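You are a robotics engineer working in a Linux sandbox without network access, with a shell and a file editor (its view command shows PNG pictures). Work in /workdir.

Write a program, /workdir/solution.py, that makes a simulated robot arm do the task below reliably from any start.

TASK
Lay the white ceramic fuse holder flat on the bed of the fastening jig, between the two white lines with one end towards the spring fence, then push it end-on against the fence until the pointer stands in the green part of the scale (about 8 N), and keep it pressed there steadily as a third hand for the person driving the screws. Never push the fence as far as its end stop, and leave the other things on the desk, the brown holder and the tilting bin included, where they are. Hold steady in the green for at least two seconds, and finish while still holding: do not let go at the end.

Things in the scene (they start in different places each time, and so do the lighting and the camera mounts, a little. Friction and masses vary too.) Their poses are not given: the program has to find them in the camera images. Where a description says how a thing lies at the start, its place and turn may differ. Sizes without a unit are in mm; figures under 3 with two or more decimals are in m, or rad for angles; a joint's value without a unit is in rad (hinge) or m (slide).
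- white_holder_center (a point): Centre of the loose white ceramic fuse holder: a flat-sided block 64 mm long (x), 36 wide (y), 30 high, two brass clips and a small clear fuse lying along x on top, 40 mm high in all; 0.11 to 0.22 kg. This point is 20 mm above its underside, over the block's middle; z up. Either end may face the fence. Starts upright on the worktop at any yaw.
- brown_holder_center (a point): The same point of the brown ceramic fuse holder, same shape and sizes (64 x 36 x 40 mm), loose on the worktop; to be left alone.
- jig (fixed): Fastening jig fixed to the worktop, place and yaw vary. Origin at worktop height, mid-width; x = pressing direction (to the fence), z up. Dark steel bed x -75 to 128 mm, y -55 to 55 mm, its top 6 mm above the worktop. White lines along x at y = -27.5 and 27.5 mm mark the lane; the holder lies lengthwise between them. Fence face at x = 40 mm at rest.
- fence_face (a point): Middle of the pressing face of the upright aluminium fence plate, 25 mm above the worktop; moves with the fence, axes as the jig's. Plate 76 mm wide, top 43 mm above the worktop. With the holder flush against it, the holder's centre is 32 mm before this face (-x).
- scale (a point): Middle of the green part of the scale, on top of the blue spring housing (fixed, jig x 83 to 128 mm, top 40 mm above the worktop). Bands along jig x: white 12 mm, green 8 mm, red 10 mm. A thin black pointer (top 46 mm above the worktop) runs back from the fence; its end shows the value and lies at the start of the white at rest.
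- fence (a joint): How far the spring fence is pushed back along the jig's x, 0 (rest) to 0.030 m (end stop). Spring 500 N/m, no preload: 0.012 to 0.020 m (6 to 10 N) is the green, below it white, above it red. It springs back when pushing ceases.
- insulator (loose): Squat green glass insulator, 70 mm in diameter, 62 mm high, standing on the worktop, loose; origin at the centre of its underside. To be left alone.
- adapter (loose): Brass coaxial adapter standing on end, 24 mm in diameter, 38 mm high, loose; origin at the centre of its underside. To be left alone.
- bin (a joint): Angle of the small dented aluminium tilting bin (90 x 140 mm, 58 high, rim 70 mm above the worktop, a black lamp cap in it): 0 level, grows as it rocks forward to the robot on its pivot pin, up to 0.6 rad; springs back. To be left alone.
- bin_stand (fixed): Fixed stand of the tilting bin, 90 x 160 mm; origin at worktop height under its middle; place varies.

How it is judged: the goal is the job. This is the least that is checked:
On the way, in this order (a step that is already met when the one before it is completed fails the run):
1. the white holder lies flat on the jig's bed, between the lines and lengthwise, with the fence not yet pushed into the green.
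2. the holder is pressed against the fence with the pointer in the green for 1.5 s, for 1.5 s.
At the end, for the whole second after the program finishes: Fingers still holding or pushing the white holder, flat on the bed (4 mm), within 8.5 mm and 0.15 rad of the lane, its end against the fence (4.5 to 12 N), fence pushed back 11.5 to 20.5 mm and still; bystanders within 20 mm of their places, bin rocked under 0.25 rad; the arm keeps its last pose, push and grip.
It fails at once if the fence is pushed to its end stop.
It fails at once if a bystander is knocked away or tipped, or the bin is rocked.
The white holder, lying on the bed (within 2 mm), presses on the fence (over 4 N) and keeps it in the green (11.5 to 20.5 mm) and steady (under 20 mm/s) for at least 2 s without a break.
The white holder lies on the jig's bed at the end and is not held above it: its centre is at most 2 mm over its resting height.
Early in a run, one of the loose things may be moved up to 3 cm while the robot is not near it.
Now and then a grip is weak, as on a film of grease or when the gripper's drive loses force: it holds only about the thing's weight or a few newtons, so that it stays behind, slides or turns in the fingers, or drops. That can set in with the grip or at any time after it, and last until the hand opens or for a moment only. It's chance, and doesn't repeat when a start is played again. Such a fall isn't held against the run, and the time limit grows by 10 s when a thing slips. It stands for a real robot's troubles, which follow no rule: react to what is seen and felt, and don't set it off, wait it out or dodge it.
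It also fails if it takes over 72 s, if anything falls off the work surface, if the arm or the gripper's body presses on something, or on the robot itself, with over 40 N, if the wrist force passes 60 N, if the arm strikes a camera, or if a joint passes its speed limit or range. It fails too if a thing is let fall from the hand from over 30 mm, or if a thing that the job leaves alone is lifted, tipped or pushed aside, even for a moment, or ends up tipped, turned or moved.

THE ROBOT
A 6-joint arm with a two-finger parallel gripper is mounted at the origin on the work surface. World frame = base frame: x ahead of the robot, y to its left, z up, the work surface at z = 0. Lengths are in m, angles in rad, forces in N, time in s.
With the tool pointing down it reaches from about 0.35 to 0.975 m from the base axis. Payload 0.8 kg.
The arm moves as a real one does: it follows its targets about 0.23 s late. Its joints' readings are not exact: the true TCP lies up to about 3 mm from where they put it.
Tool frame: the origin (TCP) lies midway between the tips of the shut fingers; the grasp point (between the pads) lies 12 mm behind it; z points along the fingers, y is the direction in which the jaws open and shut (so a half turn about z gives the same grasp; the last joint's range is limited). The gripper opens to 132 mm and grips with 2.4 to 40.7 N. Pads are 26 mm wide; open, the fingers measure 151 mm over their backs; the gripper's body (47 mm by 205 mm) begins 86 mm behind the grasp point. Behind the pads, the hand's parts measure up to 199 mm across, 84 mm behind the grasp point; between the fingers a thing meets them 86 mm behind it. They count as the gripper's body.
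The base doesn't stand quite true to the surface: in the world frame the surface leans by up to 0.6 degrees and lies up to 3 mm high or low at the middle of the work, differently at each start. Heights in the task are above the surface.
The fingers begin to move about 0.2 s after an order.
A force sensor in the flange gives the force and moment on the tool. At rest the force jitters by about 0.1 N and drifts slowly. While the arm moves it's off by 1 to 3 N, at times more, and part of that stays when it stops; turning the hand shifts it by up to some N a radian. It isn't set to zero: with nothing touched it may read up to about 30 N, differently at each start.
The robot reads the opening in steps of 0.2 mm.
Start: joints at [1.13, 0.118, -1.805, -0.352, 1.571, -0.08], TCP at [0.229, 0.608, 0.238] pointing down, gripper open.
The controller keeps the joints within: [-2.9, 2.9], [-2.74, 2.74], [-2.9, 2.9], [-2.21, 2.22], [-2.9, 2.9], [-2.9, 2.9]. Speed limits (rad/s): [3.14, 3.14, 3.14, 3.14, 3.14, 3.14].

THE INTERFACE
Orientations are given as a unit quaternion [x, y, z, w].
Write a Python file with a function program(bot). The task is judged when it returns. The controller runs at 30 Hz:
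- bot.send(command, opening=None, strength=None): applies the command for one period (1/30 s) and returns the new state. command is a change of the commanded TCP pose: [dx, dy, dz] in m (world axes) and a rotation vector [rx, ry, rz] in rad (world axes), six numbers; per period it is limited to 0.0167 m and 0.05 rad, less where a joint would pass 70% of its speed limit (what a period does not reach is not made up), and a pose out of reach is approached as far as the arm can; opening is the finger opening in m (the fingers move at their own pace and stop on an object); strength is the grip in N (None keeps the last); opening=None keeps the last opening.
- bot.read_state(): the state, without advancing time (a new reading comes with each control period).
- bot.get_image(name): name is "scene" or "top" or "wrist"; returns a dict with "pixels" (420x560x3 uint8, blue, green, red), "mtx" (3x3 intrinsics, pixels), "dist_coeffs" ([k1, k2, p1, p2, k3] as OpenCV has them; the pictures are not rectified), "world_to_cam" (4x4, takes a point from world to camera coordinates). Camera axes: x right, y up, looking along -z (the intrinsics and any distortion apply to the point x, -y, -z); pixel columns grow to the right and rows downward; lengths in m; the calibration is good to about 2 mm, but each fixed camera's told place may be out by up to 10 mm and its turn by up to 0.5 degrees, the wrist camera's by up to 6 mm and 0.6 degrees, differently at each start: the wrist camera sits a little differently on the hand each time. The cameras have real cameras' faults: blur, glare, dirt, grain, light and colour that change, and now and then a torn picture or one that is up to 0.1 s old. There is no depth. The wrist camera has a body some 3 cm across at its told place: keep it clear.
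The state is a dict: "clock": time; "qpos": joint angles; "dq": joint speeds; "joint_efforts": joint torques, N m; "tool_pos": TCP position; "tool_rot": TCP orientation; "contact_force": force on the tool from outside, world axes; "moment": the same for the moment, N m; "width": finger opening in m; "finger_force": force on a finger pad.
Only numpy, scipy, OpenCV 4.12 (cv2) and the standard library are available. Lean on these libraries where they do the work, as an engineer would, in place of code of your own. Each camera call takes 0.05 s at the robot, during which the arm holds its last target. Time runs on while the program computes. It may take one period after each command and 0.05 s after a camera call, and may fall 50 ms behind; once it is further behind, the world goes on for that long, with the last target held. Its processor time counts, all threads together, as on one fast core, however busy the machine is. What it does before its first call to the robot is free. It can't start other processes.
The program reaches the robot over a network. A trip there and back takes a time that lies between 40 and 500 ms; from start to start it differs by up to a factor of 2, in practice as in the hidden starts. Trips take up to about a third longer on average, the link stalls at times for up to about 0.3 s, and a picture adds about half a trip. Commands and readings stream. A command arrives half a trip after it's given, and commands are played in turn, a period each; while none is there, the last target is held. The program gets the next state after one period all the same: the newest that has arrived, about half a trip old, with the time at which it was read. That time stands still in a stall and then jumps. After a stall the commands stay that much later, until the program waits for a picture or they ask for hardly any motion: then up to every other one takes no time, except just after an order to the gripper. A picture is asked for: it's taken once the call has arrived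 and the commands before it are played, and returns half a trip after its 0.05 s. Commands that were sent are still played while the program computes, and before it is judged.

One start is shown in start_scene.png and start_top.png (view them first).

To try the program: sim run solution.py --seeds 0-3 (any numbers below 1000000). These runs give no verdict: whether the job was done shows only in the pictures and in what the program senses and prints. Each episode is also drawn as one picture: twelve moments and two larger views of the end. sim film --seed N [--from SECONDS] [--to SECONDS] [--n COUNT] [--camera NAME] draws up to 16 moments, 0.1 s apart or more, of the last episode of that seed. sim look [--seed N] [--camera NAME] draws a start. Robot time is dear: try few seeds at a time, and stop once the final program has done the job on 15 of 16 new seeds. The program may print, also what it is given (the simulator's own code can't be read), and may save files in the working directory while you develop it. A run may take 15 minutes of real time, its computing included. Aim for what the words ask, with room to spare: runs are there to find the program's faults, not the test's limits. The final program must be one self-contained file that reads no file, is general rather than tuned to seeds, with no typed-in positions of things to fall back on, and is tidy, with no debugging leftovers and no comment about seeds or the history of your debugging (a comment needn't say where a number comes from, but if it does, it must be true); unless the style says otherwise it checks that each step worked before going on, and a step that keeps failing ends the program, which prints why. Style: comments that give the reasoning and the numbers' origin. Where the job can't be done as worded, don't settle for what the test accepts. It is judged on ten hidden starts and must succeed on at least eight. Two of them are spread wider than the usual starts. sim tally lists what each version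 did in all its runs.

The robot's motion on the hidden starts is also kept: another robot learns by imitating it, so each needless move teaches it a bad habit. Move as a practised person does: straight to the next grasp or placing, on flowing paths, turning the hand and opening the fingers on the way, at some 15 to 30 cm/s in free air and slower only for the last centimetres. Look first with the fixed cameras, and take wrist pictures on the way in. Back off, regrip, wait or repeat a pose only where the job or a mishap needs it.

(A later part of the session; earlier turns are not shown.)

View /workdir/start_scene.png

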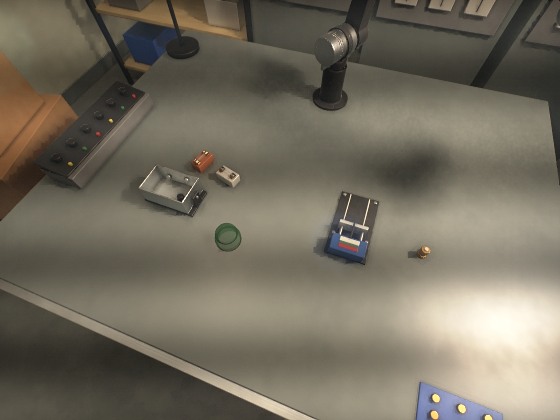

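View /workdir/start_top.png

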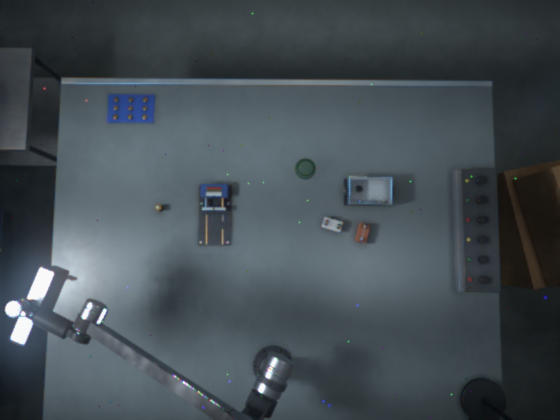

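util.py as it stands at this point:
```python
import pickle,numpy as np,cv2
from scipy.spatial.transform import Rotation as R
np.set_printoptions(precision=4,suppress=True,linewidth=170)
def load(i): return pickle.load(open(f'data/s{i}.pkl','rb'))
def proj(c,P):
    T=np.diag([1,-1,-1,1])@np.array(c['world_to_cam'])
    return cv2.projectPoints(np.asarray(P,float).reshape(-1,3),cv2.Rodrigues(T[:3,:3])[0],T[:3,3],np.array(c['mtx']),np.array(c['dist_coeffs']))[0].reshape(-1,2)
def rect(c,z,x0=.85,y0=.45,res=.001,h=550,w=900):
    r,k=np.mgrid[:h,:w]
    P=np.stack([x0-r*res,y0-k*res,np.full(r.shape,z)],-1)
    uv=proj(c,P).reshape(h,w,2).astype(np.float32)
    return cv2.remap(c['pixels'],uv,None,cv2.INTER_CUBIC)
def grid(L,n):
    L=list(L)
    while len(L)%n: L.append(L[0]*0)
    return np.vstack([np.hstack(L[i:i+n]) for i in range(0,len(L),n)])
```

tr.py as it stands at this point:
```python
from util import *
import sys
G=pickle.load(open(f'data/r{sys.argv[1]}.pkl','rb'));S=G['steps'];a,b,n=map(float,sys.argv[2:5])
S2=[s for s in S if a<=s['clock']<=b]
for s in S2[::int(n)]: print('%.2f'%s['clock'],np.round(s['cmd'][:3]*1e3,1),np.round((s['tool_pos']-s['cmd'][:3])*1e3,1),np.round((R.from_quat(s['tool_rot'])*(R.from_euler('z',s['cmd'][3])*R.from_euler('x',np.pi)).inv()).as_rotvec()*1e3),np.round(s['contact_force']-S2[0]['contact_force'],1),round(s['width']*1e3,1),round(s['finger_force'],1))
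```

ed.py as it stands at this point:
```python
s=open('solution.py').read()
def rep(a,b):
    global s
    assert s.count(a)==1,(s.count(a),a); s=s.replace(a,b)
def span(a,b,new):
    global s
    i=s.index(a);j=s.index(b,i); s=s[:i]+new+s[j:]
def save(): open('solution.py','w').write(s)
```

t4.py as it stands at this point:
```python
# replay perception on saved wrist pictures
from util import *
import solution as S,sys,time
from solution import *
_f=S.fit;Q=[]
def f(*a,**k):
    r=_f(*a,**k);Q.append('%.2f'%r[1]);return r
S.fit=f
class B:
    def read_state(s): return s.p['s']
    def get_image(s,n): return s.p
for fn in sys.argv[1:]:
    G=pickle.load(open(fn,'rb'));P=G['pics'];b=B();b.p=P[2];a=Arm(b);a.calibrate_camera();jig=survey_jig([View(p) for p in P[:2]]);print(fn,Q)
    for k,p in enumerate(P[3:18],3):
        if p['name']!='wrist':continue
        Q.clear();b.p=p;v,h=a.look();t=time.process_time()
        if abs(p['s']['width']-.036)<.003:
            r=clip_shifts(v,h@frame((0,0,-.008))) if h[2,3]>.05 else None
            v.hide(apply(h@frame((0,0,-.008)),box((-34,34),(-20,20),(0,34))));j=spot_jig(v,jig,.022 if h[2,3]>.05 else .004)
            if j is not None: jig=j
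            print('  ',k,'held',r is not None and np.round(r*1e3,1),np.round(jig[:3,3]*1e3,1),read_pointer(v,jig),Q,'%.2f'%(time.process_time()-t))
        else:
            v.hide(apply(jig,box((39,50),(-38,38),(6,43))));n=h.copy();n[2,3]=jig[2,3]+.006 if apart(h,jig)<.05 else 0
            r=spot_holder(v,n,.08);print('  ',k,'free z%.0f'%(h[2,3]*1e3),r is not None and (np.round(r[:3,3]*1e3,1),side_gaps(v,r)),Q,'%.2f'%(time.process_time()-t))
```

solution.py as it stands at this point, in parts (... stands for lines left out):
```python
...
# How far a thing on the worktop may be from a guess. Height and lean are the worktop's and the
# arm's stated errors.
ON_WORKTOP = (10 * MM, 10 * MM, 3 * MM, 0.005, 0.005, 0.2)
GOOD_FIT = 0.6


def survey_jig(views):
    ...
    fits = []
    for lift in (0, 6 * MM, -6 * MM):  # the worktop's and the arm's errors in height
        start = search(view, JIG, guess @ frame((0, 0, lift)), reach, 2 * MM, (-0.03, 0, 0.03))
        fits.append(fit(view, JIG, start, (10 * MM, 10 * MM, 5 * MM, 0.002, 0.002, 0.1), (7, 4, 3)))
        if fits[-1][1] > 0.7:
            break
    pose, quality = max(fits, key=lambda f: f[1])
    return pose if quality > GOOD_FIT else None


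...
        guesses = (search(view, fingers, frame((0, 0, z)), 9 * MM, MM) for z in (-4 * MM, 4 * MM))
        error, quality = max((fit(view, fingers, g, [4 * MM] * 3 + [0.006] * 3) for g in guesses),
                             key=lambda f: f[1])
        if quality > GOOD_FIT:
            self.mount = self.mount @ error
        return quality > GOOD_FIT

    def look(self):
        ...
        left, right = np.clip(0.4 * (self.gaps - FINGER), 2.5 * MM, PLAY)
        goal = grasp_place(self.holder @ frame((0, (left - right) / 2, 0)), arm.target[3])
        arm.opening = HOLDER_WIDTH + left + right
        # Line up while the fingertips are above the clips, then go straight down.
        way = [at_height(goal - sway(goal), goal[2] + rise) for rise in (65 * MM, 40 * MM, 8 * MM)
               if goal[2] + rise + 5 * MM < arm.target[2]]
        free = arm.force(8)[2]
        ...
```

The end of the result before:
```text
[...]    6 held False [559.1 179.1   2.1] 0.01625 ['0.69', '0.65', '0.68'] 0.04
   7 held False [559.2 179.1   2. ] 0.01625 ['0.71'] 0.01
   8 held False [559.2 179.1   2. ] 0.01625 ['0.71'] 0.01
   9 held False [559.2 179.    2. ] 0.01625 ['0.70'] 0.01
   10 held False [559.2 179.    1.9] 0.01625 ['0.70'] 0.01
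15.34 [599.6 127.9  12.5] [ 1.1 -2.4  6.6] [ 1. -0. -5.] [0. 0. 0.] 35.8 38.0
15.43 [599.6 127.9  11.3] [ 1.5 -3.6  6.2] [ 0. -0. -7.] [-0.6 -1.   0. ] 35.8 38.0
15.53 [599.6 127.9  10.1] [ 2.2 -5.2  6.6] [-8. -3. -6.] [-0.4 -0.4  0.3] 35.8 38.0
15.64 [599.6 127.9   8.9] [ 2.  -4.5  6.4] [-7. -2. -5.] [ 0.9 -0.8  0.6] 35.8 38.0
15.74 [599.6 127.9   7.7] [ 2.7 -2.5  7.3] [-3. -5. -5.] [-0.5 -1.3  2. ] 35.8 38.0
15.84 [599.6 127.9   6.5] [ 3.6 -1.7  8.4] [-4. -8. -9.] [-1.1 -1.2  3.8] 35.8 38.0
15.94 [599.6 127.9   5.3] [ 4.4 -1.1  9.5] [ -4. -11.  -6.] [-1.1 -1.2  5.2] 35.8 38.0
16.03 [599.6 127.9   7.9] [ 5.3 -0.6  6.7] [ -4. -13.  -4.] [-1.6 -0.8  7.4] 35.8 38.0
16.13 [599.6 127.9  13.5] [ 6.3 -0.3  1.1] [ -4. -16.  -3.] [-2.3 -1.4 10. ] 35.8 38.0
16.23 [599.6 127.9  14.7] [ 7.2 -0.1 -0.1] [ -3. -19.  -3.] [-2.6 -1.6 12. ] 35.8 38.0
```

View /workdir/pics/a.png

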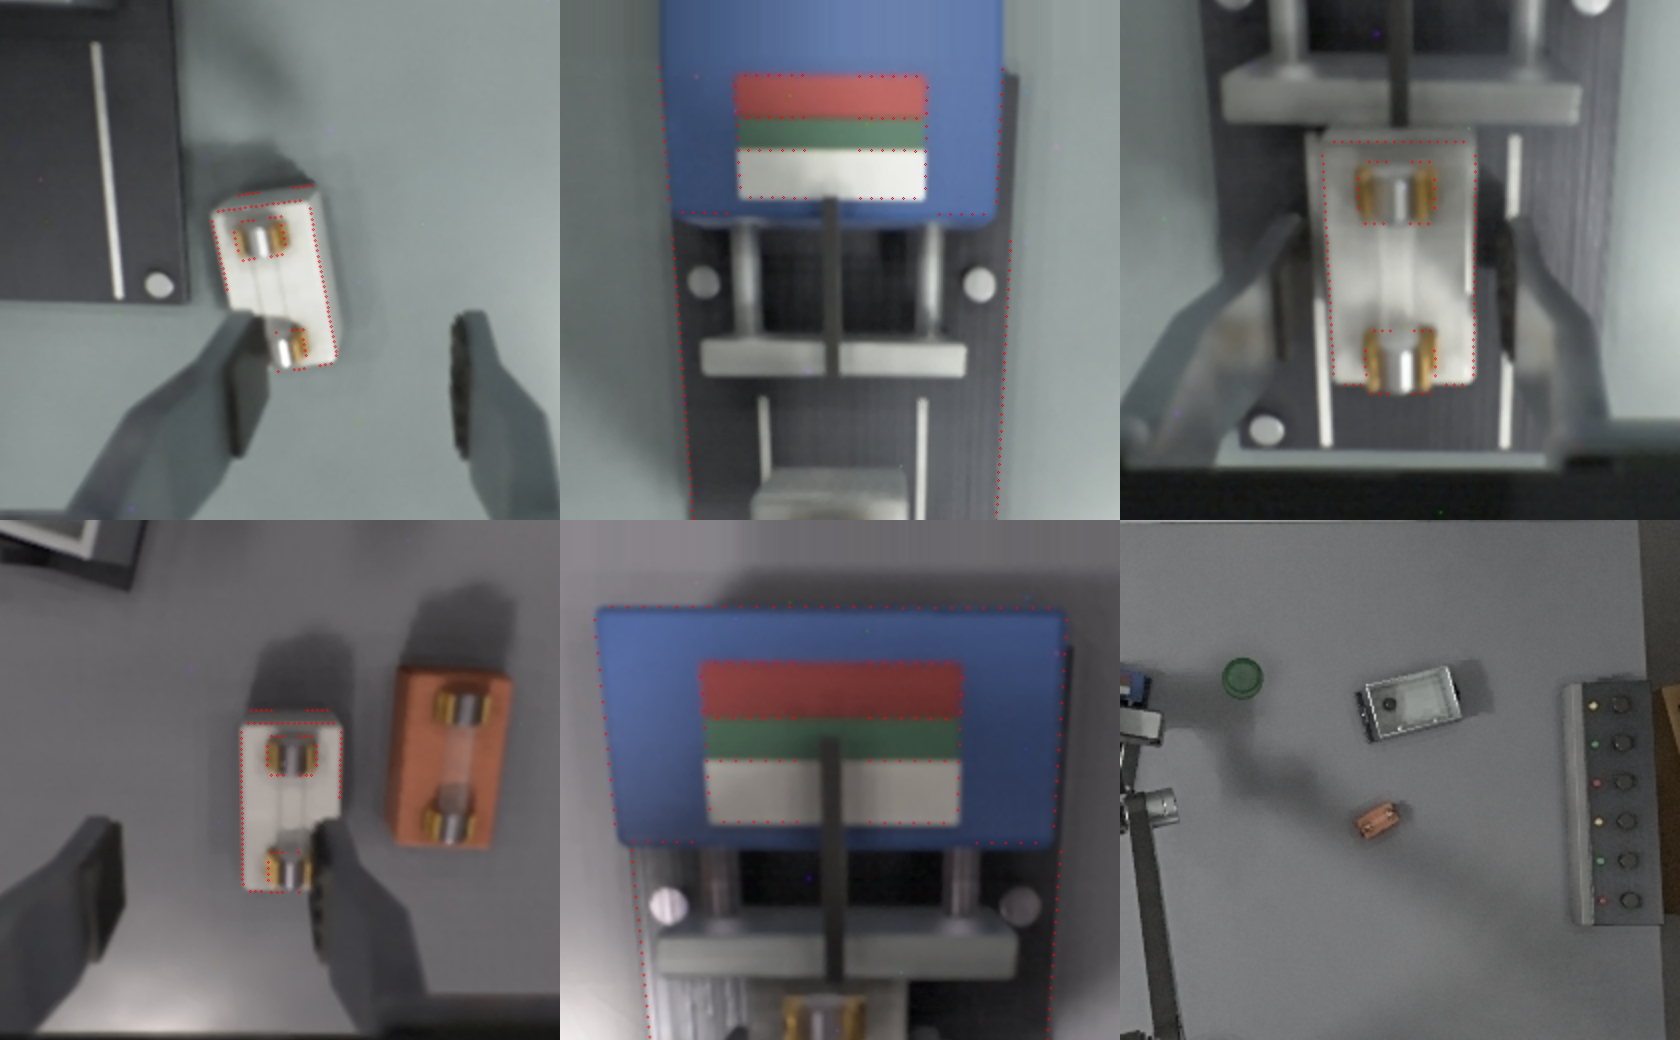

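```bash
cd /workdir; python3 - <<'E'
from util import *
for n in (11,5,6,7,8,9,10):
  S=pickle.load(open(f'data/r{n}.pkl','rb'))['steps']
  print(n,[(round(s['clock'],2),round(s['finger_force'],1),round(s['width']*1e3,1)) for s in S if abs(s['width']-.036)<.003 and s['finger_force']<37.5][:25])
E
python3 tr.py 5 7 9.3 3
python3 - <<'E'
from ed import *
rep('''        way = [at_height(goal - sway(goal), goal[2] + rise) for rise in (65 * MM, 40 * MM, 8 * MM)''','''        way = [at_height(aim, goal[2] + rise) for rise in (65 * MM, 40 * MM, 8 * MM)''')
rep('''        # Line up while the fingertips''','''        # An elbow that is already drawing the hand towards the base was seen to sway less than half.
        inwards = np.linalg.norm(arm.target[:2]) > np.linalg.norm(goal[:2])
        aim = goal - sway(goal) * (0.4 if inwards else 1)
        # Line up while the fingertips''')
rep("0.002, 0.002, 0.1), (7, 4, 3)))","0.004, 0.004, 0.1), (7, 4, 3)))")
rep("    return pose if quality > GOOD_FIT else None","    return pose if quality > 0.52 else None  # in trials: true fits over 0.6, false ones under 0.5")
rep("GOOD_FIT = 0.6\n","")
rep('''        if quality > GOOD_FIT:
            self.mount = self.mount @ error
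        return quality > GOOD_FIT''','''        found = quality > 0.6  # in trials the fingertips scored over 0.8
        if found:
            self.mount = self.mount @ error
        return found''')
save()
E
python3 t4.py data/r5.pkl data/r7.pkl; awk 'length>100{print FILENAME": "FNR": "length}' solution.py; cat solution.py | sed -n 1,420p
```

```bash
cd /workdir; sed -n '421,$p' solution.py
```

```text
11 [(7.03, 0.0, 37.3), (8.68, 4.9, 36.1), (12.2, 17.3, 35.9), (13.33, 20.0, 35.9), (13.36, 16.1, 35.9), (13.4, 14.6, 35.9), (13.43, 14.4, 35.9), (16.64, 0.0, 36.6)]
5 [(8.43, 0.0, 36.8)]
6 [(7.55, 1.3, 37.3)]
7 [(7.86, 13.4, 35.9)]
8 [(7.69, 13.3, 35.9)]
9 []
10 [(7.46, 0.0, 38.8)]
7.02 [ 463.8 -226.5   51.4] [ 6.3 -0.6 21.4] [-5.  2. -1.] [0. 0. 0.] 48.0 0.0
7.12 [ 463.8 -226.5   45.5] [ 3.7 -0.4 22. ] [-2.  1. -1.] [-1.3 -0.9  0.6] 48.0 0.0
7.22 [ 463.8 -226.5   39.6] [ 1.8 -0.4 21.8] [-1.  1. -1.] [-0.8 -0.5  0.8] 48.0 0.0
7.33 [ 463.8 -226.5   33.7] [ 1.1 -0.4 21.9] [-1.  0. -1.] [-0.8 -0.1  1.4] 48.0 0.0
7.42 [ 463.8 -226.5   27.8] [ 0.8 -0.3 22.4] [-1.  0. -0.] [-1.3 -0.4  1. ] 48.0 0.0
7.53 [ 464.  -226.7   21.9] [ 0.4 -0.  21.5] [-0.  0. -0.] [-0.7  0.   0.9] 48.0 0.0
7.62 [ 464.7 -227.    16. ] [-0.3  0.4 21.9] [-0.  0. -0.] [-0.9 -0.6  0. ] 48.0 0.0
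7.71 [ 466.  -227.6   10.3] [-1.6  1.  22.7] [-0.  0. -0.] [-0.8 -0.8  0.5] 48.0 0.0
7.83 [ 467.6 -228.4    6.2] [-3.   1.7 19.5] [ 0. -0. -0.] [-1.2 -0.   0.1] 48.0 0.0
7.92 [ 467.8 -228.5    5.9] [-2.6  1.5 14.4] [ 0. -0. -0.] [-0.3 -0.3  0.2] 48.0 0.0
8.03 [ 467.8 -228.5    5.9] [-2.2  1.2  8. ] [ 1.  1. -0.] [-0.3  0.7  0.2] 48.0 0.0
8.12 [ 467.8 -228.5    5.9] [-2.4  1.3  3.2] [ 2.  3. -0.] [-0.3  0.1 -0.1] 48.0 0.0
8.22 [ 467.8 -228.5    5.9] [-2.   1.1  0.9] [ 2.  3. -0.] [-0.4  0.   0.3] 48.0 0.0
8.33 [ 467.8 -228.5    5.9] [-2.1  1.2 -0.5] [ 2.  4. -0.] [-0.7  0.4  0.9] 48.0 0.0
8.43 [ 467.8 -228.5    5.9] [-2.2  0.8 -0.8] [ 1.  4. -1.] [ 1.2 -0.7 -2.4] 36.8 0.0
8.53 [ 468.3 -228.7    7.1] [-2.5  0.8 -2.1] [ 0.  4. -0.] [-1.1  0.1  1.4] 35.9 37.9
8.63 [ 470.1 -229.6   13.7] [-4.   1.7 -8.7] [ 1.  4. -0.] [-0.9  0.3  0.3] 35.9 37.9
8.73 [ 471.6 -230.3   26.4] [ -5.3   2.4 -21.4] [ 2.  4. -1.] [-0.9  0.2 -0.7] 35.9 37.9
8.83 [ 471.8 -230.5   45.1] [ -5.2   2.6 -40. ] [ 3.  5. -1.] [-0.6  0.1 -0.9] 35.9 37.9
8.93 [ 471.8 -230.5   65.2] [ -5.5   3.  -58. ] [ 8. 10. -1.] [-0.7  0.2 -2.2] 35.9 37.9
9.03 [ 472.  -229.7   79.4] [ -3.6   1.5 -61.8] [ 8.  7. -3.] [-1.6  0.5 -2.2] 35.9 37.9
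9.12 [ 473.3 -222.7   88.4] [ -2.5  -6.5 -54.7] [  8.   3. -18.] [-1.4  1.5 -1.1] 35.9 37.9
9.22 [ 476.2 -208.    92.7] [ -4.5 -21.5 -42.1] [  7.   2. -49.] [-0.7  0.4 -3.2] 35.9 37.9
9.28 [ 480.2 -187.2   93. ] [ -8.  -42.2 -33. ] [  6.   1. -92.] [-1.6 -0.4 -1.8] 35.9 37.9
data/r5.pkl ['0.89', '0.89', '0.81', '0.93']
   3 free z93 (array([ 467. , -229. ,   -2.1]), array([0.043, 0.022])) ['0.74'] 0.04
   4 held [2.1 2.5] [559.9 179.1   2.9] -0.00025 ['0.89'] 0.02
   5 held False [559.2 179.1   1.9] 0.01625 ['0.75'] 0.01
   6 held False [559.3 179.    1.8] 0.016 ['0.67', '0.65', '0.54'] 0.03
   7 held False [559.3 179.    1.6] 0.01625 ['0.70'] 0.01
   8 held False [559.3 178.9   1.4] 0.01625 ['0.68', '0.64', '0.69'] 0.03
   9 held False [559.4 178.9   1.3] 0.016 ['0.69', '0.63', '0.69'] 0.03
   10 held False [559.4 178.9   1.3] 0.01625 ['0.68', '0.66', '0.55'] 0.03
data/r7.pkl ['0.68', '0.66', '0.55', '1.00', '1.00', '0.79', '0.88']
   3 free z93 (array([ 492.1, -355.7,   -0.3]), array([0.043, 0.043])) ['0.80'] 0.04
   4 held [0.6 0.6] [471.3 233.8   4.5] -0.0005 ['0.97'] 0.02
   5 held False [471.1 233.7   4.9] 0.010750000000000001 ['0.90'] 0.01
   6 held False [471.  233.7   5. ] 0.014750000000000001 ['0.83'] 0.01
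   7 held False [471.  233.7   5.1] 0.015 ['0.84'] 0.01
   8 held False [470.9 233.7   5.2] 0.015 ['0.84'] 0.01
   9 held False [470.9 233.8   5.2] 0.014750000000000001 ['0.85'] 0.01
   10 held False [470.9 233.7   5.2] 0.014750000000000001 ['0.83'] 0.01
   11 held False [470.9 233.8   5.2] 0.014750000000000001 ['0.85'] 0.01
solution.py: 267: 102
solution.py: 479: 102
solution.py: 648: 101
solution.py: 667: 101
solution.py: 752: 101
"""Lay the white fuse holder in the jig's lane and hold it against the fence, pointer in the green.

The fixed cameras place the holder and the jig to a centimetre or two. The wrist camera, calibrated
on the robot's own fingertips, refines each on the way in. The holder is gripped by its long sides
with the camera towards the fence, so that the pointer stays in sight while pressing. The bed is
found by touch, but the push is set by the pointer: the force sensor may be off by 3 N after a move,
and the green spans only 8 +- 2 N.
"""
from collections import deque

import cv2
import numpy as np
from scipy.interpolate import BSpline
from scipy.ndimage import map_coordinates
from scipy.optimize import least_squares
from scipy.spatial.transform import Rotation

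cv2.setNumThreads(1)  # processor time of all threads counts, so threads only add overhead
MM = 1e-3


# ---------------------------------------------------------------- frames

def frame(position=(0, 0, 0), yaw=0.0):
    """4x4 pose of an upright thing."""
    return nudge(np.r_[position, 0, 0, yaw])


def nudge(step):
    """4x4 transform from a shift and a rotation vector."""
    T = np.eye(4)
    T[:3, :3] = cv2.Rodrigues(np.asarray(step[3:6], float))[0]
    T[:3, 3] = step[:3]
    return T


def apply(T, points):
    return np.asarray(points) @ T[:3, :3].T + T[:3, 3]


def yaw_of(T):
    return np.arctan2(T[1, 0], T[0, 0])


def wrap(angle, period=2 * np.pi):
    return (angle + period / 2) % period - period / 2


inv = np.linalg.inv


# ---------------------------------------------------------------- edge models

class Edges:
    """Straight edges of a thing, sampled into points. The lines are given in mm for one half,
    and mirrored about y = 0."""

    def __init__(self, lines, spacing):
        points, directions = [], []
        for a, b in np.array(lines, float):
            length = np.linalg.norm(b - a)
            count = max(2, round(length / spacing))
            points += [a + (b - a) * (k + 0.5) / count for k in range(count)]
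            directions += [(b - a) / length] * count
        mirror = np.array([1, -1, 1])
        self.points = np.vstack([points, points * mirror]) * MM
        self.directions = np.vstack([directions, directions * mirror])


def along(x0, x1, y, z):
    return (x0, y, z), (x1, y, z)


def across(x, y0, y1, z):
    return (x, y0, z), (x, y1, z)


def box(xs, ys, zs):
    """Corners in m of a box given in mm."""
    return np.array([(x, y, z) for x in xs for y in ys for z in zs]) * MM


# Sizes come from the task where it gives them. The others were measured in wrist pictures: the
# clips, the housing's and the scale's widths, the scale's start, and where the rounded edges of
# housing and fence appear.
# The holder is modelled as seen from its +x end, with that end's foot and the clips' feet in sight.
HOLDER = Edges([along(-30, 30, 17.8, 30), across(32.4, 0, 16, 30), across(32, 6, 16, 0),  # block
                across(-32, 10, 16, 30), along(18, 27, 8.5, 38), along(-25, -16, 8.3, 38),
                across(27.5, 2, 8, 30), across(15.7, 2, 8, 39),                         # clips
                across(-16.5, 2, 8, 30), across(-28.3, 2, 8, 39)], 2)
JIG = Edges([along(-73, 80, 55, 6), across(-75, 0, 53, 6),                              # bed
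             along(85, 126, 45, 40), across(126.7, 0, 43, 40), across(83, 28, 43, 40),  # housing
             along(88, 116, 25.3, 40)]                                                  # scale
            + [across(x, 6, 24, 40) for x in (87, 99, 107, 117)], 3)
FENCE = Edges([across(39.3, 6, 36, 43), across(48.8, 6, 36, 43)]
              + [across(86.6, 0, 1.5, 46)] * 5, 3)  # the pointer's end weighs as much as an edge


def finger_edges(width):
    """Outline of the fingertips in the tool frame, triangulated from averaged wrist pictures."""
    y = width / MM / 2
    return Edges([((11, y, -2.5), (-11, y, -2.5)), ((-12, y, -3.5), (-12.2, y, -30.5)),
                  ((14.4, y + 2.5, -4), (14.4, y + 7, -4)),
                  ((14.3, y + 7.6, -4.5), (13.2, y + 8.7, -31.5))], 1.5)


# ---------------------------------------------------------------- pictures

class View:
    """An undistorted picture with its pinhole camera."""

    def __init__(self, shot):
        self.K = np.array(shot["mtx"], float)
        # OpenCV's camera axes: y down, looking along +z.
        self.to_cam = np.diag([1.0, -1, -1, 1]) @ np.array(shot["world_to_cam"])
        raw = np.ascontiguousarray(shot["pixels"])
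        self.bgr = cv2.undistort(cv2.medianBlur(raw, 3), self.K, np.array(shot["dist_coeffs"]))
        # Ratios of brightness are the same in bright and in dim light; the 12 tames grain in black.
        level = self.bgr.astype(np.float32) + 12
        self.log = np.log(level)
        smooth, around = cv2.GaussianBlur(level, (0, 0), 0.9), cv2.blur(level, (25, 25))
        self.gradient = [cv2.Sobel(smooth, -1, *d, scale=1 / 8) / around for d in ((1, 0), (0, 1))]
        self.hidden = np.ones(raw.shape[:2], np.uint8)  # pixels that tell nothing
        self.hidden[5:-5, 5:-5] = 0

    def project(self, points):
        p = apply(self.to_cam, points) @ self.K.T
        return p[..., :2] / p[..., 2:]

    def hide(self, corners):
        """Leave out of later fits what lies behind the convex body with these corners."""
        cv2.fillConvexPoly(self.hidden, cv2.convexHull(self.project(corners).astype(np.int32)), 1)

    def plan(self, image, origin, step, size):
        """One of this view's images on the xy plane of the frame `origin`; columns run along x."""
        H = self.K @ (self.to_cam @ origin)[:3, [0, 1, 3]] @ np.diag([step, step, 1])
        return cv2.warpPerspective(image, H, size, flags=cv2.INTER_LINEAR | cv2.WARP_INVERSE_MAP,
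                                   borderMode=cv2.BORDER_REPLICATE)

    def outline(self, model, pose):
        """The model's points that are in sight, their pixels, and the edges' normals there."""
        pixels = self.project(apply(pose, model.points))
        tangent = self.project(apply(pose, model.points + MM * model.directions)) - pixels
        normals = tangent[:, ::-1] * [1, -1] / np.linalg.norm(tangent, axis=1, keepdims=True)
        seen = map_coordinates(self.hidden, pixels.T[::-1], order=0, cval=1) == 0
        return model.points[seen], pixels[seen], normals[seen].astype(np.float32)

    def contrast(self, pixels, normals):
        """Edge strength at pixels [point, trial]: colour change across the edge, less that along
        it, so that grain and edges running another way count for little."""
        gx, gy = (cv2.remap(g, pixels.astype(np.float32), None, cv2.INTER_LINEAR)
                  for g in self.gradient)
        nx, ny = normals.T[:, :, None, None]
        size = lambda g: np.sqrt(np.einsum("ijk,ijk->ij", g, g))
        return np.maximum(size(gx * nx + gy * ny) - size(gx * ny - gy * nx), 0)


FAINT = 0.015  # contrast (log units a pixel) of an edge that just stands out from the grain


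def clarity(view, pose, points, normals, shifts):
    """For each shift of the points, from 0 to 1, how well they lie on edges. It saturates, so that
    many faint edges beat a few strong ones."""
    strength = view.contrast(view.project(apply(pose, points[:, None] + shifts)), normals)
    return (strength / (strength + 3 * FAINT)).mean(axis=0)


def search(view, model, pose, reach, step, yaws=(0,)):
    """The best of a grid of poses, shifted up to `reach` in the thing's x and y, and turned."""
    xs, ys = (np.arange(-round(r / step), round(r / step) + 1) * step
              for r in np.broadcast_to(reach, 2))
    shifts = np.array([(x, y, 0) for x in xs for y in ys])
    best = (0.0, pose)
    for yaw in yaws:
        turned = pose @ frame(yaw=yaw)
        points, _, normals = view.outline(model, turned)
        if len(points):
            score = clarity(view, turned, points[::2], normals[::2], shifts)
            if score.max() > best[0]:
                best = (score.max(), turned @ frame(shifts[score.argmax()]))
    return best[1]


def fit(view, model, start, spread, radii=(5, 3, 2)):
    """Pull the model's edges onto the picture's, searching `radii` pixels to either side in turn.
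    `spread` tells how far the true pose may be from `start`: shift and turn, in the thing's axes.
    Returns the pose and the share of the points in sight that end up on an edge."""
    spread, x = np.array(spread), np.zeros(6)
    for radius in radii:
        points, pixels, normals = view.outline(model, start @ nudge(x * spread))
        if len(points) < len(model.points) / 4:
            return start, 0.0
        offsets = np.arange(-radius, radius + 0.1, 0.25)
        strength = view.contrast(pixels[:, None] + offsets[:, None] * normals[:, None], normals)
        peak = strength.argmax(axis=1)
        found = (strength.max(axis=1) > FAINT) & (peak > 0) & (peak < len(offsets) - 1)
        targets = pixels + offsets[peak, None] * normals

        def misses(x):
            moved = view.project(apply(start @ nudge(x * spread), points))
            return ((moved - targets) * normals).sum(axis=1)[found]

        # arcsinh lets stray edges pull less; neighbouring points err together, hence the half.
        x = least_squares(lambda x: np.r_[np.arcsinh(2 * misses(x)) / 2, x], x,
                          method="lm", ftol=1e-3).x
    tolerance = max(1.3, view.K[0, 0] * MM / (view.to_cam @ start)[2, 3])  # 1 mm, seen close up
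    return start @ nudge(x * spread), np.sum(np.abs(misses(x)) < tolerance) / len(points)


# ---------------------------------------------------------------- finding things without a guess

class Pattern:
    """A thing's look from above at a set of yaws, for matching against a plan of the worktop."""

    def __init__(self, patches, height, step, yaws, mix):
        """patches: (x0, x1, half width, value) in mm, painted in turn; `mix` makes the plan's
        channels from log blue, green and red."""
        self.height, self.step, self.yaws, self.mix = height, step, yaws, np.float32(mix)
        half = int(np.ceil(np.hypot(*patches[0][1:3]) * MM / step))
        x, y = np.meshgrid(*[np.arange(-3 * half - 1, 3 * half + 2) * step / MM / 3] * 2)
        shrink = lambda a: cv2.resize(a, (2 * half + 1,) * 2, interpolation=cv2.INTER_AREA)
        self.kernels = []
        for yaw in yaws:
            u, v = x * np.cos(yaw) + y * np.sin(yaw), y * np.cos(yaw) - x * np.sin(yaw)
            paint, mask = np.zeros((2,) + x.shape, np.float32)
            for x0, x1, half_width, value in patches:
                inside = (u > x0) & (u < x1) & (abs(v) < half_width)
                paint[inside], mask[inside] = value, 1
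            paint = shrink((paint - paint[mask > 0].mean()) * mask)
            self.kernels.append((paint / np.linalg.norm(paint), shrink(mask)))

    def match(self, view, corner, extent):
        """Normalised correlation [yaw, y, x] over a rectangle of the worktop."""
        grid = frame((*corner, self.height)), self.step, tuple(int(e / self.step) for e in extent)
        seen = 1 - view.plan(view.hidden, *grid).astype(np.float32)
        plan = view.plan(view.log, *grid) @ self.mix
        plan -= plan.mean()
        # What the hand hides is painted over with its surroundings' shade, so that it has no say.
        around = cv2.blur(plan * seen, (15, 15)) / (cv2.blur(seen, (15, 15)) + 0.01)
        plan = np.where(seen > 0, plan, around)
        scores = []
        for kernel, mask in self.kernels:
            area = mask.sum()
            power = cv2.filter2D(plan * plan, -1, mask) - cv2.filter2D(plan, -1, mask) ** 2 / area
            # The floor of 5 % contrast keeps the bare worktop's mottling from matching.
            scores.append(cv2.filter2D(plan, -1, kernel) / np.sqrt(power + area * 0.05 ** 2))
        return np.array(scores)

    def candidates(self, view, corner, extent, count):
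        """Poses and scores of the best matches that are at least 30 mm apart."""
        scores = self.match(view, corner, extent)
        best, found = scores.max(axis=0), []
        for _ in range(count):
            _, score, _, (i, j) = cv2.minMaxLoc(best)
            cv2.circle(best, (i, j), round(30 * MM / self.step), -1, -1)
            place = np.add(corner, (i * self.step, j * self.step))
            found.append((frame((*place, 0), self.yaws[scores[:, j, i].argmax()]), score))
        return found


# In blue light the white block is bright, while its brass clips and the brown holder are dark.
HOLDER_LOOK = Pattern([(-41, 41, 27, 0), (-32, 32, 18, 1), (-28, -16, 9, -0.3), (16, 28, 9, -0.3)],
                      32 * MM, 3.3 * MM, np.arange(12) * np.pi / 12, (1, 0, 0))
# Blue less red shows the blue housing with the scale's white, green and red bands on it.
HOUSING_X = 105.5 * MM
HOUSING_LOOK = Pattern([(-33, 33, 55, 0), (-22.5, 22.5, 45, 1), (-18.5, 1.5, 26, 0),
                        (1.5, 11.5, 26, -1)], 40 * MM, 5 * MM, np.arange(24) * np.pi / 12, (1, 0, -1))
# The part of the worktop ahead of the robot that it can reach: corner and extent.
WORK_AREA = (0.2, -0.62), (0.72, 1.24)


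def within(pose, radius):
    """Corner and extent of a square of the worktop round a pose."""
    return pose[:2, 3] - radius, (2 * radius, 2 * radius)


def apart(a, b):
    return np.linalg.norm(a[:2, 3] - b[:2, 3])


def ranked(per_view):
    """Merge the fixed cameras' candidates into poses, best first. What both see within 35 mm (their
    calibration errors together) outranks what only one sees, as when glare blinds the other."""
    merged = []
    for own, others in (per_view, per_view[::-1]):
        for pose, score in own:
            twin, support = max(((p, s) for p, s in others if apart(p, pose) < 35 * MM),
                                key=lambda match: match[1], default=(pose, 0))
            place = (pose[:3, 3] + twin[:3, 3]) / 2
            # Chance matches score about 0.45, so no less is credited for the second camera.
            merged.append((score + max(support, 0.45) / 2, frame(place, yaw_of(pose))))
    return [pose for _, pose in sorted(merged, key=lambda match: -match[0])]


# How far a thing on the worktop may be from a guess. Height and lean are the worktop's and the
# arm's stated errors.
ON_WORKTOP = (10 * MM, 10 * MM, 3 * MM, 0.005, 0.005, 0.2)


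def survey_jig(views):
    housing = ranked([HOUSING_LOOK.candidates(v, *WORK_AREA, 2) for v in views])[0]
    guess = housing @ frame((-HOUSING_X, 0, 0))
    fits = [fit(v, JIG, search(v, JIG, guess, 33 * MM, 3 * MM, np.linspace(-0.24, 0.24, 9)),
                ON_WORKTOP, (2,)) for v in views]
    best, quality = max(fits, key=lambda f: f[1])
    place = np.mean([pose[:2, 3] for pose, q in fits if q > 0.7 * quality], axis=0)
    return frame((*place, 0), yaw_of(best))


def survey_holder(views):
    """The three likeliest places of the white holder."""
    places = []
    for pose in ranked([HOLDER_LOOK.candidates(v, *WORK_AREA, 5) for v in views]):
        if all(apart(pose, other) > 35 * MM for other in places):
            places.append(pose)
    return places[:3]


def is_white(view, holder):
    """The brown holder has the same edges, but is far redder than the grey worktop round it."""
    pixels = view.project(apply(holder, box(range(-24, 25, 6), (-13, 13), (30,))))
    redness = view.log[..., 2] - view.log[..., 0]
    block = np.median(map_coordinates(redness, pixels.T[::-1], order=1))
    return block - np.median(redness[::8, ::8]) < 0.45


def spot_holder(view, near, radius):
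    """The upright white holder's pose from a wrist picture, or None. Should glare leave the worktop
    as bright as the holder, the pattern fails, and the edges alone are sought round the guess."""
    matches = HOLDER_LOOK.candidates(view, *within(near, radius + 50 * MM), 4)
    for guess, reach in [(pose, 7 * MM) for pose, _ in matches] + [(near, 45 * MM)]:
        guess = frame((*guess[:2, 3], near[2, 3]), yaw_of(guess))
        if inv(view.to_cam @ guess)[0, 3] < 0:  # turn the model's +x end to the camera
            guess = guess @ frame(yaw=np.pi)
        guess = search(view, HOLDER, guess, reach, 1.4 * MM, np.linspace(-0.28, 0.28, 9))
        pose, quality = fit(view, HOLDER, guess, ON_WORKTOP, (4, 2))
        # In trials the holder scored over 0.7 from above, and corners of the bin up to 0.56.
        if quality > 0.65 and is_white(view, pose):
            return pose
    return None


def side_gaps(view, holder):
    """Free width of worktop where the fingers will come down, to the holder's left and right.
    The loose things (brown, green, brass) stand out from the grey by hue, and shadows do not."""
    plan = view.plan(view.log, holder @ frame((-18 * MM, -60 * MM, 0)), MM, (37, 121))
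    tint = plan - np.median(view.log[::8, ::8], axis=(0, 1))
    taken = (np.ptp(tint, axis=2) > 0.3).sum(axis=1) > 2
    # Within 3 mm of the holder's side (18 mm out) its own top is in the line of sight.
    return (3 + np.array([np.argmax(np.r_[side[21:], True])
                          for side in (taken[60:], taken[60::-1])])) * MM


def clip_shifts(view, holder):
    """How far along the holder its two clips appear from where this pose puts them, or None.
    Between the fingers the block's edges are lost in shadows, but the brass keeps its hue."""
    plan = view.plan(view.log, holder @ frame((-44 * MM, -9 * MM, 35 * MM)), MM / 4, (353, 73))
    brass = np.percentile(plan[..., 2] - plan[..., 0], 85, axis=0)
    lift = np.percentile(brass, 85) - np.median(brass)
    is_clip = brass > np.median(brass) + lift / 3
    x = np.linspace(-44, 44, len(brass))
    # Where the clips of a squarely gripped holder appear, seen aslant; measured in wrist pictures.
    clips = x[is_clip & (x < 0)] + 23, x[is_clip & (x > 0)] - 19.5
    if lift < 0.06 or min(map(len, clips)) < 16:
        return None
    return np.array([np.median(clip) for clip in clips]) * MM


def spot_jig(view, guess, reach):
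    """The jig's pose from a wrist picture, up to `reach` from the guess, or None."""
    fits = []
    for lift in (0, 6 * MM, -6 * MM):  # the worktop's and the arm's errors in height
        start = search(view, JIG, guess @ frame((0, 0, lift)), reach, 2 * MM, (-0.03, 0, 0.03))
        fits.append(fit(view, JIG, start, (10 * MM, 10 * MM, 5 * MM, 0.004, 0.004, 0.1), (7, 4, 3)))
        if fits[-1][1] > 0.7:
            break
    pose, quality = max(fits, key=lambda f: f[1])
    return pose if quality > 0.52 else None  # in trials: true fits over 0.6, false ones under 0.5


def read_pointer(view, jig):
    """How far the fence is pushed back, or None: the shift along the jig's x that best lays the
    pointer's end and the edges of the fence's top on the picture's edges."""
    travels = np.arange(-2, 31, 0.25) * MM
    points, _, normals = view.outline(FENCE, jig @ frame((travels[-1], 0, 0)))
    score = clarity(view, jig, points, normals, travels[:, None] * [1, 0, 0])
    return travels[score.argmax()] if score.max() > 0.35 else None


# ---------------------------------------------------------------- the arm

PERIOD = 1 / 30
# Commands are changes of the controller's target. That begins at the task's start pose (yaw = first
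# less last joint), from which the readings sag by up to 13 mm.
START = (0.229, 0.608, 0.238, 1.13 + 0.08)
CRUISE, ACCELERATION = 0.28, 0.6
TURN_RADIUS = 0.2   # m a radian when timing a path: 1.4 rad/s at cruise, under the 1.5 allowed
INNER_REACH = 0.39  # 40 mm outside the arm's stated inner limit
FLIP = np.diag([1.0, -1, -1, 1])


def bowed(path):
    """The path, bent outwards just enough to keep it within the arm's reach."""
    radius = np.linalg.norm(path[:, :2], axis=1)
    run = np.linalg.norm(path[:, :2] - path[0, :2], axis=1)
    bow = np.sin(np.pi * run / max(run.max(), 1e-9))
    lack = min(INNER_REACH, radius[0], radius[-1]) - radius
    path[:, :2] *= (1 + max(np.max(lack / np.maximum(bow, 0.2)), 0) * bow / radius)[:, None]
    return path


def trajectory(corners, speed, end_speed):
    """One (x, y, z, yaw) a period along a path with rounded corners, slower in its bends."""
    degree = min(2, len(corners) - 1)
    knots = np.r_[[0] * degree, np.linspace(0, 1, len(corners) - degree + 1), [1] * degree]
    path = bowed(BSpline(knots, np.array(corners), degree)(np.linspace(0, 1, 160)))
    steps = np.diff(path, axis=0) * [1, 1, 1, TURN_RADIUS]
    length = np.linalg.norm(steps, axis=1) + 1e-9
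    bend = np.linalg.norm(np.diff(steps / length[:, None], axis=0), axis=1) / length[1:]
    limit = np.r_[0, np.minimum(speed ** 2, 1.5 * ACCELERATION / (bend + 1e-9)), end_speed ** 2]
```

```text
    run = np.r_[0, np.cumsum(length)]
    v = np.sqrt(np.min(limit + 2 * ACCELERATION * np.abs(run - run[:, None]), axis=1))
    times = np.r_[0, np.cumsum(2 * length / (v[1:] + v[:-1]))]
    ticks = np.linspace(0, times[-1], int(times[-1] / PERIOD) + 2)[1:]
    return np.column_stack([np.interp(ticks, times, column) for column in path.T])


class Arm:
    """The arm with its tool pointing down; places are (x, y, z, yaw) of the TCP."""

    def __init__(self, bot):
        self.bot = bot
        self.target = np.array(START)
        self.states = deque([bot.read_state()], maxlen=12)
        self.opening = None
        self.mount = None  # takes points from the tool's frame to the wrist camera's

    @property
    def state(self):
        return self.states[-1]

    def force(self, readings=3):
        return np.median([s["contact_force"] for s in list(self.states)[-readings:]], axis=0)

    def velocity(self):
        old, new = self.states[max(-4, -len(self.states))], self.state
        elapsed = max(new["clock"] - old["clock"], PERIOD)
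        return np.subtract(new["tool_pos"], old["tool_pos"]) / elapsed

    def speed(self):
        return np.linalg.norm(self.velocity())

    def lag(self):
        return np.linalg.norm(self.state["tool_pos"] - self.target[:3])

    def step(self, place=None):
        change = np.zeros(4) if place is None else place - self.target
        self.target = self.target + change
        state = self.bot.send(np.r_[change[:3], 0, 0, change[3]], self.opening, GRIP)
        if state["clock"] > self.state["clock"]:  # a stalled link repeats its last reading
            self.states.append(state)

    def move(self, *corners, speed=CRUISE, end_speed=0.0, stop=lambda: False):
        """Go by way of the corners to the last of them; False if `stop` cut the move short."""
        for place in trajectory([self.target, *corners], speed, end_speed):
            self.step(place)
            if stop():
                return False
        return True

    def wait(self, seconds, until=lambda: False):
        for _ in range(round(seconds / PERIOD)):
            if until():
                return True
            self.step()
        return until()

    def settle(self):
        """Let the arm catch up in free air. A picture may be 0.1 s old: at under 20 mm/s and slowing,
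        that costs about a millimetre."""
        self.wait(1.0, lambda: self.speed() < 0.02 and self.lag() < 4 * MM)

    def wrist_view(self):
        """A wrist picture, and the tool's pose as it was taken."""
        view = View(self.bot.get_image("wrist"))
        self.states.append(self.bot.read_state())
        turn = Rotation.from_quat(self.state["tool_rot"]).as_rotvec()
        return view, nudge(np.r_[self.state["tool_pos"], turn])

    def calibrate_camera(self):
        """Find where the wrist camera really sits from where it sees the fingertips."""
        view, tool = self.wrist_view()
        view.to_cam = self.mount = view.to_cam @ tool
        fingers = finger_edges(self.state["width"])
        guesses = (search(view, fingers, frame((0, 0, z)), 9 * MM, MM) for z in (-4 * MM, 4 * MM))
        error, quality = max((fit(view, fingers, g, [4 * MM] * 3 + [0.006] * 3) for g in guesses),
                             key=lambda f: f[1])
        found = quality > 0.6  # in trials the fingertips scored over 0.8
        if found:
            self.mount = self.mount @ error
        return found

    def look(self):
        """A calibrated wrist picture with the hand masked out, and the hand's pose (z up)."""
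        view, tool = self.wrist_view()
        view.to_cam = self.mount @ inv(tool)
        y = self.state["width"] / MM / 2
        tip = min(tool[2, 3] / MM - 40, 0)  # what is lower than the holder's top cannot cover it
        finger = np.vstack([box((-15, 17), (y - 2, y + 11), (tip, -30)),
                            box((-17, 19), (y, y + 32), (-90,))])
        for part in (finger, finger * [1, -1, 1], box((-24, 17), (-103, 103), (-98,))):
            view.hide(apply(tool, part))
        return view, tool @ FLIP


# ---------------------------------------------------------------- the job

HOLDER_WIDTH, BED_TOP, MID_GREEN = 36 * MM, 6 * MM, 16 * MM
FLUSH_X = 8 * MM        # the holder's centre in the jig as its end meets the fence: 40 - 32 mm
LAY_X = -2 * MM         # 10 mm short of that, since the soft arm slides 5 mm on as it touches down
GRIP = 38.0             # near the gripper's 40.7 N: the pads' friction has to carry the 8 N push
PLAY = 7 * MM           # between pad and holder on the way down; the arm strays by up to 4 mm
OPENING = HOLDER_WIDTH + 2 * PLAY
FINGER = 9.5 * MM       # thickness: half of 151 - 132 mm
GRASP_HEIGHT = 8 * MM   # of the fingertips; puts the grasp point at the holder's centre, 20 mm up
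# Fingertip height at which a gripped holder clears the tallest thing, the bin's 70 mm, by 15 mm.
TRAVEL_HEIGHT = 85 * MM + GRASP_HEIGHT
GIVE = 3.5 * MM         # what the soft arm typically yields under the 8 N push, as measured
HOLD_TIME = 3.0         # the two seconds asked for, and one to spare
ATTEMPTS = 6


class Mishap(Exception):
    """A step did not work; taking hold of the holder anew may mend it."""


class GiveUp(Exception):
    """A step keeps failing."""


def at_height(place, z):
    return np.r_[place[:2], z, place[3]]


def sway(place):
    """Friction holds the elbow back, so that by the arm's readings the hand runs some 5 mm too far
    from the base going down, and as much too near going up. Paths aim off by this offset."""
    return np.r_[4.5 * MM * place[:2] / np.linalg.norm(place[:2]), 0, 0]


def lined_up(holder, other, margin):
    """Whether the holder lies along the other frame's x axis, within `margin` sideways."""
    pose = inv(other) @ holder
    return (abs(pose[0, 3]) < 42 * MM and abs(pose[1, 3]) < margin
            and abs(wrap(yaw_of(pose), np.pi)) < 0.1)


def grasp_place(holder, yaw_near):
    """Either end may face the fence, so take the one that needs less turning."""
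    yaw = yaw_near + wrap(yaw_of(holder) - yaw_near, np.pi)
    return np.r_[holder[:3, 3] + (0, 0, GRASP_HEIGHT), yaw]


def way_over(start, goal):
    """Corners of a path that rises straight out from among the things and crosses above them."""
    if start[2] > TRAVEL_HEIGHT - 12 * MM:
        return [goal]
    distance = np.linalg.norm(goal[:2] - start[:2])
    lifted = start + sway(start) + (0, 0, 10 * MM, 0)
    if distance < 40 * MM:  # nothing can stand in between
        return [lifted, at_height(lifted, goal[2]), goal]
    bend = min(60 * MM / distance, 0.4)
    return [lifted, at_height(lifted, (lifted[2] + TRAVEL_HEIGHT) / 2),
            *(at_height(lifted + share * (goal - lifted), TRAVEL_HEIGHT)
              for share in (0, bend, 1 - bend)), goal]


class Job:
    def __init__(self, bot):
        self.bot, self.arm = bot, Arm(bot)
        self.jig = None       # pose in the world
        self.holder = None    # pose in the world, where it last lay or was lost
        self.gaps = None      # free width to its left and right
        self.in_hand = None   # the gripped holder's pose in the hand's frame
        self.slipped = False  # whether the present grip has shown itself weak

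    def run(self):
        views = self.fixed_views()
        self.jig = survey_jig(views)
        if not any(self.arm.calibrate_camera() for _ in range(3)):
            print("The fingertips were not made out; using the wrist camera's told place.")
        self.approach(survey_holder(views))
        for _ in range(ATTEMPTS):
            try:
                self.grasp()
                if not lined_up(self.holder, self.jig, 4 * MM):
                    self.carry()
                    self.lay()
                self.press()
                return
            except Mishap as mishap:
                print(f"{mishap}; taking hold again.")
                self.recover()
        raise GiveUp(f"no lasting hold in {ATTEMPTS} attempts")

    def fixed_views(self):
        return [View(self.bot.get_image(name)) for name in ("top", "scene")]

    def holding(self):
        return abs(self.arm.state["width"] - HOLDER_WIDTH) < 3 * MM

    def grip_failed(self):
        """Watch the grip: raise if the holder is gone, and tell if the pads have lost force."""
        if not self.holding():
            self.holder = frame((*self.arm.state["tool_pos"][:2], 0), self.arm.target[3])
            raise Mishap("The holder slipped out of the fingers")
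        self.slipped |= all(self.arm.states[-k]["finger_force"] < 0.85 * GRIP for k in (1, 2))
        return self.slipped

    def hand_place(self, x, y, z):
        """Where the hand must be for the holder to lie along the lane at (x, y, z) in the jig."""
        yaw = self.arm.target[3]
        return np.r_[apply(self.jig, (x, y, z) - self.in_hand[:3, 3]),
                     yaw + wrap(yaw_of(self.jig) - yaw)]

    def on_jig(self, hand_position):
        """Where in the jig the gripped holder is with the hand at this position."""
        return apply(inv(self.jig), hand_position[:3]) + self.in_hand[:3, 3]

    def find_holder(self, near, radius):
        """Take a wrist picture; if the holder is in it, note its pose and the room beside it."""
        view, _ = self.arm.look()
        view.hide(apply(self.jig, box((39, 50), (-38, 38), (6, 43))))  # the fence may cover its end
        holder = spot_holder(view, near, radius)
        if holder is not None:
            self.holder, self.gaps = holder, side_gaps(view, holder)
        return holder is not None

    def look_over(self, guess):
        """Go above the guess, narrowing the fingers on the way, and look for the holder there."""
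        # Face the way the jig does, as far as the last joint allows: the hand's yaw may differ from
        # the arm's bearing by 0.9 + pi / 2 here, which leaves 0.4 of that joint's 2.9 rad.
        bearing = np.arctan2(guess[1, 3], guess[0, 3])
        facing = bearing + np.clip(wrap(yaw_of(self.jig) - bearing), -0.9, 0.9)
        above = at_height(grasp_place(guess, facing), TRAVEL_HEIGHT)
        back = np.r_[-np.cos(above[3]), -np.sin(above[3]), 0, 0]
        self.arm.opening = OPENING
        # Stopping 15 mm short keeps the fingers out of the picture of it, and 80 mm covers the fixed
        # cameras' error plus a 30 mm shove. After a miss, stand further back and search wider.
        for short, radius in ((15 * MM, 80 * MM), (70 * MM, 150 * MM)):
            self.arm.move(*way_over(self.arm.target, above + short * back))
            self.arm.settle()
            if any(self.find_holder(guess, radius) for _ in range(2)):  # a picture may be torn
                return True
        return False

    def approach(self, guesses):
        if not any(self.look_over(guess) for guess in guesses):
            raise GiveUp("the white holder was not found standing upright")

    def grasp(self):
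        arm = self.arm
        # Beside a close neighbour a finger keeps nearer to the holder, which may be brushed.
        left, right = np.clip(0.4 * (self.gaps - FINGER), 2.5 * MM, PLAY)
        goal = grasp_place(self.holder @ frame((0, (left - right) / 2, 0)), arm.target[3])
        arm.opening = HOLDER_WIDTH + left + right
        # An elbow that is already drawing the hand towards the base was seen to sway less than half.
        inwards = np.linalg.norm(arm.target[:2]) > np.linalg.norm(goal[:2])
        aim = goal - sway(goal) * (0.4 if inwards else 1)
        # Line up while the fingertips are above the clips, then go straight down.
        way = [at_height(aim, goal[2] + rise) for rise in (65 * MM, 40 * MM, 8 * MM)
               if goal[2] + rise + 5 * MM < arm.target[2]]
        free = arm.force(8)[2]

        def blocked():
            return arm.force()[2] - free > 8  # well over the 3 N that moving can feign

        if arm.move(*way, goal, speed=0.13 if min(left, right) > 6 * MM else 0.06, stop=blocked):
            # The fingers start 0.2 s after the order, by when the arm has made up the last 12 mm.
            arm.wait(1.0, lambda: arm.lag() < 12 * MM or blocked())
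        if blocked():
            raise Mishap("The fingers met something on the way down")
        arm.opening = 0.0
        self.in_hand, self.slipped = frame((0, 0, -GRASP_HEIGHT)), False
        if not arm.wait(1.5, lambda: self.holding() and arm.state["finger_force"] > 0.85 * GRIP):
            raise Mishap("The fingers got no firm hold")

    def carry(self):
        arm, start = self.arm, self.arm.target
        # Ends 14 mm above the pointer's top, and 5 mm short as the jig is only roughly known yet.
        goal = self.hand_place(LAY_X - 5 * MM, 0, 60 * MM)

        def weak_at_lift():
            """Further on there is no place known to be free but the bed, so then keep going."""
            return self.grip_failed() and np.linalg.norm(arm.target[:2] - start[:2]) < 10 * MM

        if not arm.move(*way_over(start, goal), stop=weak_at_lift):
            # Put it back, but do not bear down on a holder that has sunk in the fingers.
            free = arm.force(12)[2]
            if arm.move(start, stop=lambda: not self.holding() or arm.force()[2] - free > 8):
                arm.settle()
            raise Mishap("The grip went weak on lifting")
        arm.settle()

    def inspect(self, reach):
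        """Measure the jig anew past the gripped holder; returns the picture and the hand's pose."""
        for _ in range(3):
            view, hand = self.arm.look()
            self.grip_failed()
            unmasked = view.hidden.copy()
            view.hide(apply(hand @ self.in_hand, box((-34, 34), (-20, 20), (0, 34))))
            jig, view.hidden = spot_jig(view, self.jig, reach), unmasked
            if jig is not None:
                self.jig = jig
                return view, hand
            reach += 10 * MM
        raise GiveUp("the wrist camera does not make out the jig")

    def lay(self):
        arm = self.arm
        view, hand = self.inspect(22 * MM)
        shifts = clip_shifts(view, hand @ self.in_hand)
        # The camera looks 27 degrees aslant, so a pitch of 0.1 rad changes the clips' spacing 2 mm.
        level = shifts is not None and np.ptp(shifts) < 3 * MM and abs(shifts.mean()) < 8 * MM
        if level:
            self.in_hand[0, 3] += shifts.mean()
        self.slipped |= not level
        # Feel for the bed over the last 3 mm. A holder that has turned hangs up to 20 mm lower, and
        # may reach further towards the fence.
        x, gap = (LAY_X, 3 * MM) if level else (LAY_X - 20 * MM, 20 * MM)
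        self.holder = self.jig @ frame((x, 0, BED_TOP))
        goal = self.hand_place(x, 0, BED_TOP + gap)
        creep, free = 0.012, arm.force(8)[2]

        def landed():
            """Motion alone can feign a force, and joint friction a halt, so ask for both."""
            self.grip_failed()
            load = arm.force()[2] - free
            return load > 12 or (load > 4 and arm.velocity()[2] > -creep / 3 and arm.lag() > 3 * MM)

        arm.move(at_height(goal, goal[2] + 25 * MM), goal, speed=0.12, end_speed=creep, stop=landed)
        while not landed():
            if arm.target[2] < self.jig[2, 3] - 15 * MM:
                raise GiveUp("the bed was not felt where it was seen")
            arm.step(arm.target - (0, 0, creep * PERIOD, 0))
        # The target has run ahead by the lag of arm and link; take that back.
        arm.move(at_height(arm.target, arm.state["tool_pos"][2]))
        if self.slipped or abs(self.on_jig(arm.target)[2] - BED_TOP) > 5 * MM:
            raise Mishap("The holder may have shifted in the fingers")

    def push(self, distance, stop):
        """Slide along the lane until the arm comes to rest. Under load the soft arm drifts some 5 mm
        sideways, so aim as far to the other side; a gain of one is stable whatever the delay."""
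        arm = self.arm
        x, y, _ = self.on_jig(arm.target)
        xs = trajectory([(x, 0, 0, 0), (x + distance, 0, 0, 0)], 0.025, 0)[:, 0]
        for k in range(len(xs) + round(1.2 / PERIOD)):
            y += 0.2 * (-self.on_jig(arm.state["tool_pos"])[1] - y)
            arm.step(at_height(self.hand_place(xs[min(k, len(xs) - 1)], y, BED_TOP), arm.target[2]))
            if stop() or (k > len(xs) + 0.5 / PERIOD and arm.speed() < 0.004):
                return

    def press(self):
        arm = self.arm
        self.push(FLUSH_X + MID_GREEN + GIVE - self.on_jig(arm.target)[0], self.grip_failed)
        since, setbacks = None, 0
        while setbacks < 6:
            view, hand = self.inspect(4 * MM)
            travel = read_pointer(view, self.jig)
            if travel is None:
                setbacks += 1
                continue
            # What the hand has advanced and the fence has not, the holder has slid in the fingers.
            x, y, _ = self.on_jig(hand[:3, 3])
            self.slipped |= x - FLUSH_X - travel > 5 * MM
            if self.slipped or abs(y) > 7 * MM:  # the lines leave 8 mm to either side
                if travel > 2 * MM:  # unload the spring, or it would shoot the holder away
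                    self.push(-travel - 3 * MM, lambda: False)
                self.holder = self.jig @ frame((0, 0, BED_TOP))
                raise Mishap("The grip gave way" if self.slipped else "The holder ran out of line")
            if abs(travel - MID_GREEN) > 2 * MM:  # keep to the middle half of the green
                self.push((MID_GREEN - travel) * (1 + GIVE / MID_GREEN), self.grip_failed)
                since, setbacks = None, setbacks + 1
                continue
            since = since or arm.state["clock"]
            if arm.state["clock"] - since > HOLD_TIME:
                print(f"Holding in the green, the fence pushed back {travel / MM:.1f} mm.")
                return
            arm.wait(0.5, self.grip_failed)
        raise GiveUp("the pointer cannot be read, or does not stay in the green")

    def recover(self):
        """Open the hand and find the holder again: between the fingers, nearby, or anywhere."""
        arm = self.arm
        between_fingers, arm.opening = self.holding(), OPENING
        if between_fingers:
            arm.wait(1.2, lambda: arm.state["width"] > OPENING - 4 * MM)
            hand = frame(arm.target[:3], arm.target[3])
            if self.find_holder(self.holder, 30 * MM) and lined_up(self.holder, hand, PLAY):
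                return
        if not self.look_over(self.holder):
            self.approach(survey_holder(self.fixed_views()))


def program(bot):
    try:
        Job(bot).run()
    except GiveUp as reason:
        print(f"Stopped: {reason}.")
```

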